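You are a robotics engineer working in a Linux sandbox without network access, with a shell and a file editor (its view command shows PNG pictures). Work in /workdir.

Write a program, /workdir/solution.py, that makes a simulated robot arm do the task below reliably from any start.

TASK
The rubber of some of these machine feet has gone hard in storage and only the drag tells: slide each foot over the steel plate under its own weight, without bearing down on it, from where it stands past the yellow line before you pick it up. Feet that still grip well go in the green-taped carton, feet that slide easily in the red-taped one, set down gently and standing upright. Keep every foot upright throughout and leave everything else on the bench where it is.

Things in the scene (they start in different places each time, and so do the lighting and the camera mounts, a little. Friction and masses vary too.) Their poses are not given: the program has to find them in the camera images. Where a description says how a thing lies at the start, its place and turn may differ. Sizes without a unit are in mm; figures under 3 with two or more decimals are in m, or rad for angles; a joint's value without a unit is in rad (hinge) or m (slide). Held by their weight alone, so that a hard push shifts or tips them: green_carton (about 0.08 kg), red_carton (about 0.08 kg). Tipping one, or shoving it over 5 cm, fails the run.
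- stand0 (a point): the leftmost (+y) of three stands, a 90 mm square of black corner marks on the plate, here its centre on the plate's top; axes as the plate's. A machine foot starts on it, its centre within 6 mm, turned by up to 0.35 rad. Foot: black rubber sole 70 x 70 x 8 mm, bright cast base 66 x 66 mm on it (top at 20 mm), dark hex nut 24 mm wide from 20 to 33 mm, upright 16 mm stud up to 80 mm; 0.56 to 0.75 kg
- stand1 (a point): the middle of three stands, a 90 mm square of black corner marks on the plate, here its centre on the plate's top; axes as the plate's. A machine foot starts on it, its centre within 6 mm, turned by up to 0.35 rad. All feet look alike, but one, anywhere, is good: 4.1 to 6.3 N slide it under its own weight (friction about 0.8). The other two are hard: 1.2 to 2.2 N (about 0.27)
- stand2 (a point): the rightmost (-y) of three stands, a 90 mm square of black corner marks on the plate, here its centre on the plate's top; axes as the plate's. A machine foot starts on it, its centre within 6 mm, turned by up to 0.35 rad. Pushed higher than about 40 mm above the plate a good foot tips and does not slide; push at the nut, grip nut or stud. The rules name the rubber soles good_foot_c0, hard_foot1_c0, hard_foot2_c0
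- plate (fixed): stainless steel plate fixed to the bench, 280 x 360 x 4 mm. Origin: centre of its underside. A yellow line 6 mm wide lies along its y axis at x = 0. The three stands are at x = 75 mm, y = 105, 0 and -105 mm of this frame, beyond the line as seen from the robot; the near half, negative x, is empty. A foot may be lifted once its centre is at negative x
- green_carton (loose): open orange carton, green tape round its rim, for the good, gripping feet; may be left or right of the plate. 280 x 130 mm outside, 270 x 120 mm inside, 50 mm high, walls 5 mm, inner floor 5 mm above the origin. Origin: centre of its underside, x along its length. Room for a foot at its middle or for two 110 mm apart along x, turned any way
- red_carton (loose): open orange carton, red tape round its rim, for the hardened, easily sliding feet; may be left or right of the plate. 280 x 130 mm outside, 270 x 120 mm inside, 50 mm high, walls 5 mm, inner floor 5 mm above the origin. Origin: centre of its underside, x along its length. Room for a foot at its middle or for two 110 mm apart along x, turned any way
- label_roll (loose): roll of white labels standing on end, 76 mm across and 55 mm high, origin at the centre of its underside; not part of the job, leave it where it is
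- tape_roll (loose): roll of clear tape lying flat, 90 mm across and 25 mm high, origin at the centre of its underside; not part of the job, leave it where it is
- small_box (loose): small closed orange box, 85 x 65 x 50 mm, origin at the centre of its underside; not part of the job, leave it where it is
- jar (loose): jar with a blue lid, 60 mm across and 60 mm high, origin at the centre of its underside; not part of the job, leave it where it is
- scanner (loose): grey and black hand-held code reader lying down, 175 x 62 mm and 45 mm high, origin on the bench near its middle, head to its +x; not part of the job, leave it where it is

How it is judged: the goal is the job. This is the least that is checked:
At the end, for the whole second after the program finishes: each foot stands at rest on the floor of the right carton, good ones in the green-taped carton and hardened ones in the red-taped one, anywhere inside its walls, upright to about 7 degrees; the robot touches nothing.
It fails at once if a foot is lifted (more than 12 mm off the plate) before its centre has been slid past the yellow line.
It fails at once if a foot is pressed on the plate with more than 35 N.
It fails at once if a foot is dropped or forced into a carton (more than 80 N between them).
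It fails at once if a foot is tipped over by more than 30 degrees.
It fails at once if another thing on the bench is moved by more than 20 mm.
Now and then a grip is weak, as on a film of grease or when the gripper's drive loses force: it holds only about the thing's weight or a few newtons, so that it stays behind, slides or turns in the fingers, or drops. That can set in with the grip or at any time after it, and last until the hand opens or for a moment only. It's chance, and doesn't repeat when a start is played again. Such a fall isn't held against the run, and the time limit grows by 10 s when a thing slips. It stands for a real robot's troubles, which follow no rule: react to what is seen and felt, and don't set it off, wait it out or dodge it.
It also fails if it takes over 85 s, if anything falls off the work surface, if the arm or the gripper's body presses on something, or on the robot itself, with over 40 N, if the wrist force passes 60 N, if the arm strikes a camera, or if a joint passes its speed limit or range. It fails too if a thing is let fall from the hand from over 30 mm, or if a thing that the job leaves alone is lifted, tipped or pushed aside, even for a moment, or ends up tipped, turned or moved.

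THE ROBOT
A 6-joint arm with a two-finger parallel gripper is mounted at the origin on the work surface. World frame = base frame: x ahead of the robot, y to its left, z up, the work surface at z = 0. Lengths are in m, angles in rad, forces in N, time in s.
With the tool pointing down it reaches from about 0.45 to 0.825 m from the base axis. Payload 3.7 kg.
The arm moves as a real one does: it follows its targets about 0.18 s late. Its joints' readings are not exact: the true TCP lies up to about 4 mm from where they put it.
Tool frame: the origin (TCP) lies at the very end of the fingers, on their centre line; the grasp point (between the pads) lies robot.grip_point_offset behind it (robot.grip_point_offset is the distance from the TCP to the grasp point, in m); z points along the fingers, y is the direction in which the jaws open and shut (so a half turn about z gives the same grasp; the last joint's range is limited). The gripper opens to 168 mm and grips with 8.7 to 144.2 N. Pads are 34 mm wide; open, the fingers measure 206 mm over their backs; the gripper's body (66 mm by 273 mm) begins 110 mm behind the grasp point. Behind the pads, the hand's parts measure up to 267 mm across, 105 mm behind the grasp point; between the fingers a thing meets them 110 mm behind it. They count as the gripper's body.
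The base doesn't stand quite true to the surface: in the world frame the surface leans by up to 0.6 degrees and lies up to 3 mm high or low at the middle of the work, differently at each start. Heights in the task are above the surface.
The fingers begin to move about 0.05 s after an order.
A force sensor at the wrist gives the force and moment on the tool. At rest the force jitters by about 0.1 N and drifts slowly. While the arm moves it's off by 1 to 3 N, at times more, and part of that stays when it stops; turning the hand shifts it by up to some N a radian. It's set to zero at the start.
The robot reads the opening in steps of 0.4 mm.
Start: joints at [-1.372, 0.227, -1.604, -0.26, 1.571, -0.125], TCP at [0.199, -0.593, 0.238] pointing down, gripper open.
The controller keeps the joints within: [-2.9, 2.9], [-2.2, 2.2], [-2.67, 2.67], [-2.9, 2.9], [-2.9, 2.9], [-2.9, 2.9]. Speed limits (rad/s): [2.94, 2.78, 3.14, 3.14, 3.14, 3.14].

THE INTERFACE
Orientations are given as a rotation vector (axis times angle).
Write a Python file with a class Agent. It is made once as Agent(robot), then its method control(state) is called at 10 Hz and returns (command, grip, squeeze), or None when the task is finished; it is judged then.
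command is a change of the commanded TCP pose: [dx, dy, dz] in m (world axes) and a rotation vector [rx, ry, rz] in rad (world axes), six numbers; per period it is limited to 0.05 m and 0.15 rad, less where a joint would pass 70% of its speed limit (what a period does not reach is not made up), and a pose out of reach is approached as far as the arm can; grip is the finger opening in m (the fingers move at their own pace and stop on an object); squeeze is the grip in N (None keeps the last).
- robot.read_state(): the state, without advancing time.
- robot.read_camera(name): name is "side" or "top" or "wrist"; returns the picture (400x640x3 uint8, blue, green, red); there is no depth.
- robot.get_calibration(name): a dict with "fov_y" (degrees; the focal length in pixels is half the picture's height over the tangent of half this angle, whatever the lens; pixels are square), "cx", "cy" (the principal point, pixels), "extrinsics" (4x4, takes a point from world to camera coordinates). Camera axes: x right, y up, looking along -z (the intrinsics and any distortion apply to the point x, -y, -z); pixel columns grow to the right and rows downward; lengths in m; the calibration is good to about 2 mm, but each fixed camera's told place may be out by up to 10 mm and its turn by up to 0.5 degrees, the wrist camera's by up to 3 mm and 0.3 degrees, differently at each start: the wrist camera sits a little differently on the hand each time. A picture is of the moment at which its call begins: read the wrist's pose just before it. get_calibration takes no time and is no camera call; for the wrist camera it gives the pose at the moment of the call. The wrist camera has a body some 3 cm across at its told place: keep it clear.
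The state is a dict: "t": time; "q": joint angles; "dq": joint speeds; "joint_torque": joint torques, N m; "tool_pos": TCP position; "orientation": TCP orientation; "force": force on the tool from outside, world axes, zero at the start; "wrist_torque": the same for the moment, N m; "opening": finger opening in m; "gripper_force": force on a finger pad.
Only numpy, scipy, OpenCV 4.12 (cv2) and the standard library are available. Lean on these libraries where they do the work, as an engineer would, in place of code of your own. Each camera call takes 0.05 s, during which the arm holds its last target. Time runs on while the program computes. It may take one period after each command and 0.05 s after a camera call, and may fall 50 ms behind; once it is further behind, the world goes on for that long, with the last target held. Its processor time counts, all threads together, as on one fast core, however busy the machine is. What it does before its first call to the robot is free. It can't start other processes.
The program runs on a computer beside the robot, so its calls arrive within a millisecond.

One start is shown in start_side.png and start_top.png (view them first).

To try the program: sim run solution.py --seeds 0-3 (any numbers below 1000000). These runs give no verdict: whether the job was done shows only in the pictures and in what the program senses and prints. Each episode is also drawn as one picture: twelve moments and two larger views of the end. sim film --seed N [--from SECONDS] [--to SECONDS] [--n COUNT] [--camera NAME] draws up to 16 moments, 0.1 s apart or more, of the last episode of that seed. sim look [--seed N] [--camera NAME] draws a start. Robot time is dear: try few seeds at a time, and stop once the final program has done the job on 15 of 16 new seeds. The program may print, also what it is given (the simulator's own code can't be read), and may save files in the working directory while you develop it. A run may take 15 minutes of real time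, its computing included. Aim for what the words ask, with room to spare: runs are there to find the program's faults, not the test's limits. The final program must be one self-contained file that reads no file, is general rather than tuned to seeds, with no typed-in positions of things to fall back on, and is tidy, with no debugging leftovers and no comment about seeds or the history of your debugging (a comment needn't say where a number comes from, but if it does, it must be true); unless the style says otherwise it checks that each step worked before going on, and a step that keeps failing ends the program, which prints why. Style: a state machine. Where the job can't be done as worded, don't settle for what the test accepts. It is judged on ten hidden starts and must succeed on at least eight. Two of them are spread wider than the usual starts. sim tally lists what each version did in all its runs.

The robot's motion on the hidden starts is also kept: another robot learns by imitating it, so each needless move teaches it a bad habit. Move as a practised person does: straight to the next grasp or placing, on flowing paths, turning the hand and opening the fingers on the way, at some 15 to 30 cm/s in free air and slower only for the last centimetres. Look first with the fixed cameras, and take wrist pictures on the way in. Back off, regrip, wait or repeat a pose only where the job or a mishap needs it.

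View /workdir/start_side.png

View /workdir/start_top.png

```bash
cd /workdir; ls -la; sim --help; sim run --help; sim look --help; sim film --help; python3 -V; nproc
```

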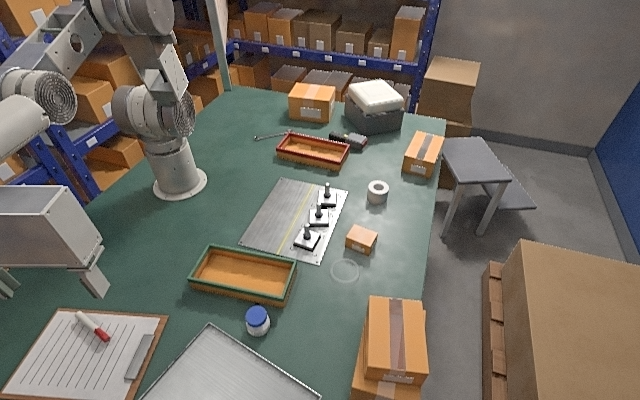

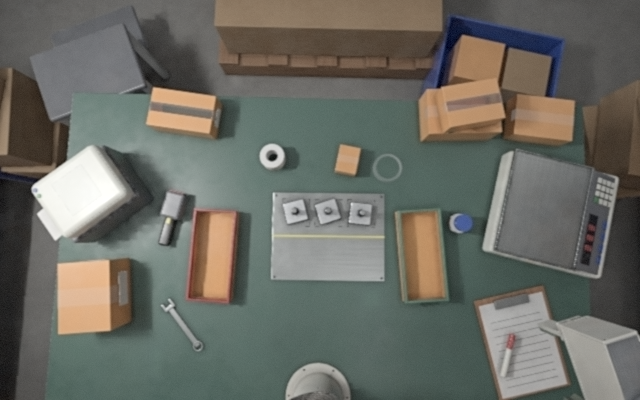

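```text
total 744
drwxr-xr-x  3 agent agent   4096 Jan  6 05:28 .
drwxr-xr-x 23 root  root    4096 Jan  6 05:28 ..
drwxr-xr-x  2 agent agent   4096 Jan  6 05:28 pics
-rw-r--r--  1 agent agent 419061 Jan  1  1970 start_side.png
-rw-r--r--  1 agent agent 325834 Jan  1  1970 start_top.png
usage: sim [-h] {run,look,film,tally} ...

positional arguments:
  {run,look,film,tally}

options:
  -h, --help            show this help message and exit
usage: sim run [-h] [--seeds SEEDS] [--film] program

positional arguments:
  program

options:
  -h, --help     show this help message and exit
  --seeds SEEDS
  --film
usage: sim look [-h] [--seed SEED] [--camera CAMERA]

options:
  -h, --help       show this help message and exit
  --seed SEED
  --camera CAMERA
usage: sim film [-h] [--seed SEED] [--from START] [--to STOP] [--n N]
                [--camera CAMERA]

options:
  -h, --help       show this help message and exit
  --seed SEED
  --from START
  --to STOP
  --n N
  --camera CAMERA
Python 3.13.15
4
```

```bash
cd /workdir; for s in 1 2 3; do sim look --seed $s --camera top; done; sim look --seed 1 --camera wrist; sim look --seed 1; ls -la pics; sim tally; python3 -c "import cv2,scipy,numpy;print(cv2.__version__,scipy.__version__,numpy.__version__)"; python3 -c "import matplotlib"
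```

```text
picture: /workdir/pics/look_1.png
picture: /workdir/pics/look_2.png
picture: /workdir/pics/look_3.png
picture: /workdir/pics/look_4.png
picture: /workdir/pics/look_5.png
total 1680
drwxr-xr-x 2 agent agent   4096 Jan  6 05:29 .
drwxr-xr-x 3 agent agent   4096 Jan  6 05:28 ..
-rw-r--r-- 1 agent agent 324838 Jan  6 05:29 look_1.png
-rw-r--r-- 1 agent agent 324230 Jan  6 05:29 look_2.png
-rw-r--r-- 1 agent agent 329250 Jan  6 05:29 look_3.png
-rw-r--r-- 1 agent agent 312758 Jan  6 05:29 look_4.png
-rw-r--r-- 1 agent agent 409011 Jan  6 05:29 look_5.png
no runs yet
4.12.0 1.16.1 2.3.5
Traceback (most recent call last):
  File "<string>", line 1, in <module>
    import matplotlib
ModuleNotFoundError: No module named 'matplotlib'
```

```bash
cd /workdir; for s in 4 5 6 7 8 9; do sim look --seed $s --camera top; done; python3 -c "
import cv2,numpy as np
im=[cv2.imread(f'pics/look_{i}.png') for i in [1,2,3,4,6,7,8,9,10,11]]
print(im[0].shape)
cv2.imwrite('m.png',np.vstack([np.hstack(im[i:i+2]) for i in range(0,10,2)]))"
```

View /workdir/m.png

```text
picture: /workdir/pics/look_6.png
picture: /workdir/pics/look_7.png
picture: /workdir/pics/look_8.png
picture: /workdir/pics/look_9.png
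picture: /workdir/pics/look_10.png
picture: /workdir/pics/look_11.png
(400, 640, 3)
```

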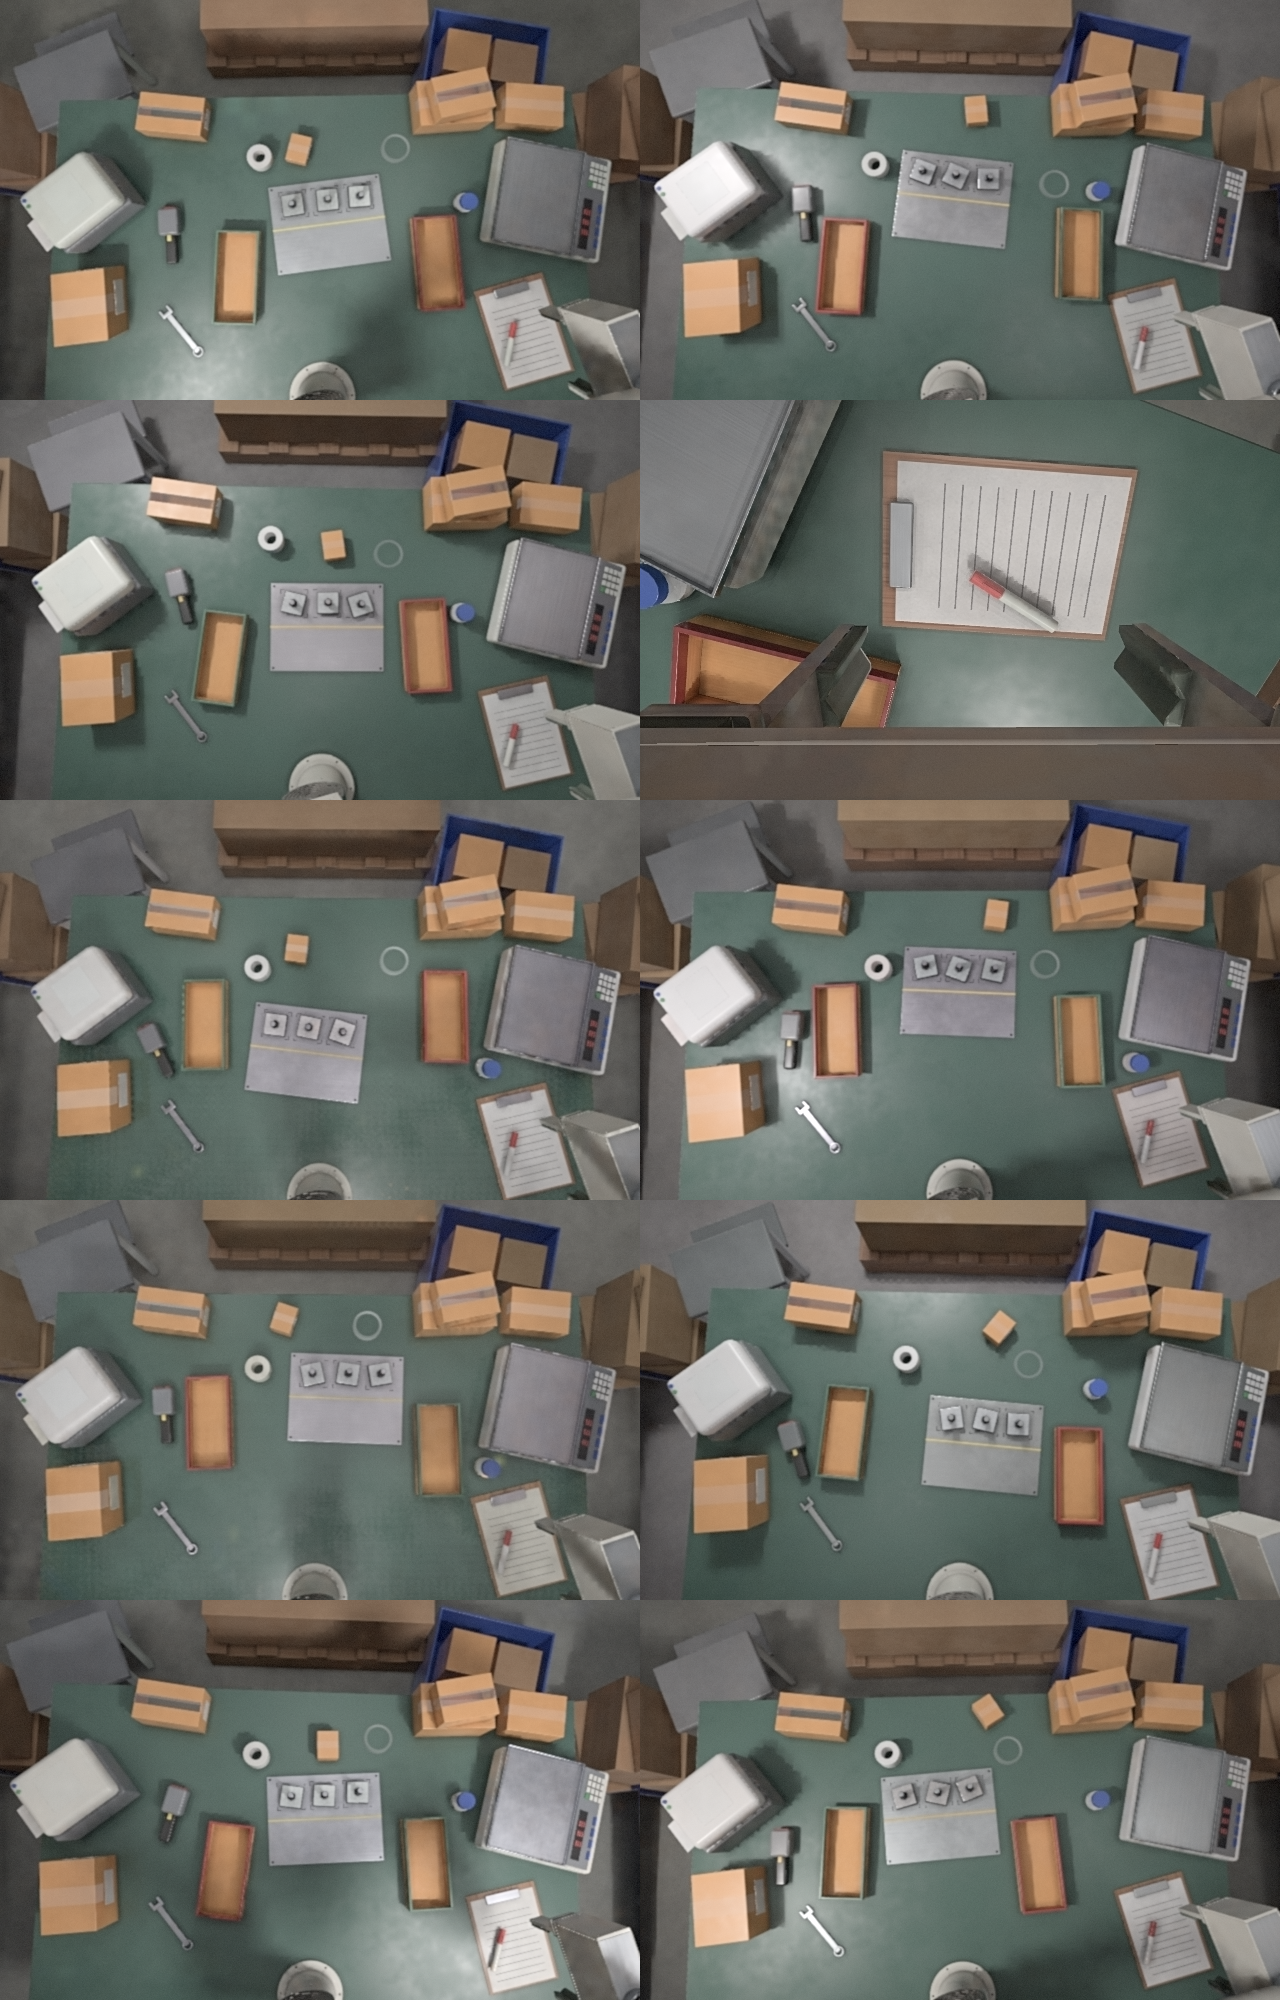

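```bash
cd /workdir; mkdir -p data; cat > probe0.py <<'E'
import numpy as np, cv2, pickle, os, time
class Agent:
    def __init__(s, robot):
        s.r=robot
        print([a for a in dir(robot) if not a.startswith('_')], robot.grip_point_offset)
        d={}
        for n in ['top','side','wrist']:
            d[n]=(robot.read_camera(n),robot.get_calibration(n))
        d['state']=robot.read_state()
        k=len([f for f in os.listdir('data') if f.startswith('start')])
        name='data/start_%d.pkl'%(time.time()*1000)
        pickle.dump(d,open(name,'wb'))
        np.set_printoptions(precision=4,suppress=True)
        print(name)
        if k<1:
            for n in ['top','side','wrist']: print(n,d[n][1])
            print(d['state'])
    def control(s,st): return None
E
time sim run probe0.py --seeds 0-0; ls data
```

```text
seed 0: ran (1.45 s)
  peaks (forces smoothed over 0.04 s; joint_speed as a share of its limit): {'wrist_N': 0.04, 'joint_speed': 0.0}
  printed:
    ['IKError', 'get_calibration', 'grip_point_offset', 'read_camera', 'read_state'] 0.0115
    data/start_1799213407655.pkl
    top {'fov_y': 56.27989416597343, 'cx': 318.758186041973, 'cy': 200.55872489689028, 'extrinsics': array([[-0.0102, -0.9999, -0.0038, -0.0019],
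           [ 0.9963, -0.0105,  0.0852, -0.5979],
           [-0.0853, -0.0029,  0.9964, -1.1315],
           [ 0.    ,  0.    ,  0.    ,  1.    ]])}
    side {'fov_y': 60.91016526625714, 'cx': 324.4059796883338, 'cy': 205.98186901439684, 'extrinsics': array([[ 0.9582,  0.2859,  0.0059, -0.5668],
           [-0.2035,  0.6673,  0.7165,  0.0958],
           [ 0.2009, -0.6877,  0.6976, -1.2863],
           [ 0.    ,  0.    ,  0.    ,  1.    ]])}
    wrist {'fov_y': 59.46390514214302, 'cx': 323.5663342822121, 'cy': 198.51520831351073, 'extrinsics': array([[-0.9483, -0.3174, -0.0005,  0.0228],
           [ 0.3041, -0.9081, -0.2877, -0.561 ],
           [ 0.0908, -0.273 ,  0.9577, -0.6461],
           [ 0.    ,  0.    ,  0.    ,  1.    ]])}
    {'t': 0.15, 'q': array([-1.3721,  0.2272, -1.605 , -0.2595,  1.5708, -0.1251]), 'dq': array([ 0.0002, -0.0007, -0.0013,  0.0004,  0.0004, -0.0007]), 'joint_torque': array([ -0.0521, -44.6077,  33.6838,  -8.7956,  -0.0238,  -0.0195]), 'tool_pos': array([ 0.1988, -0.592 ,  0.2376]), 'orientation': array([-2.5494,  1.8336,  0.0021]), 'force': array([-0.0151,  0.0952, -0.0534]), 'wrist_torque': array([ 0.0147, -0.0039, -0.004 ]), 'gripper_force': 0.0, 'opening': 0.167926}
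1 run
start_1799213407655.pkl

real	0m2.390s
user	0m0.026s
sys	0m0.004s
```

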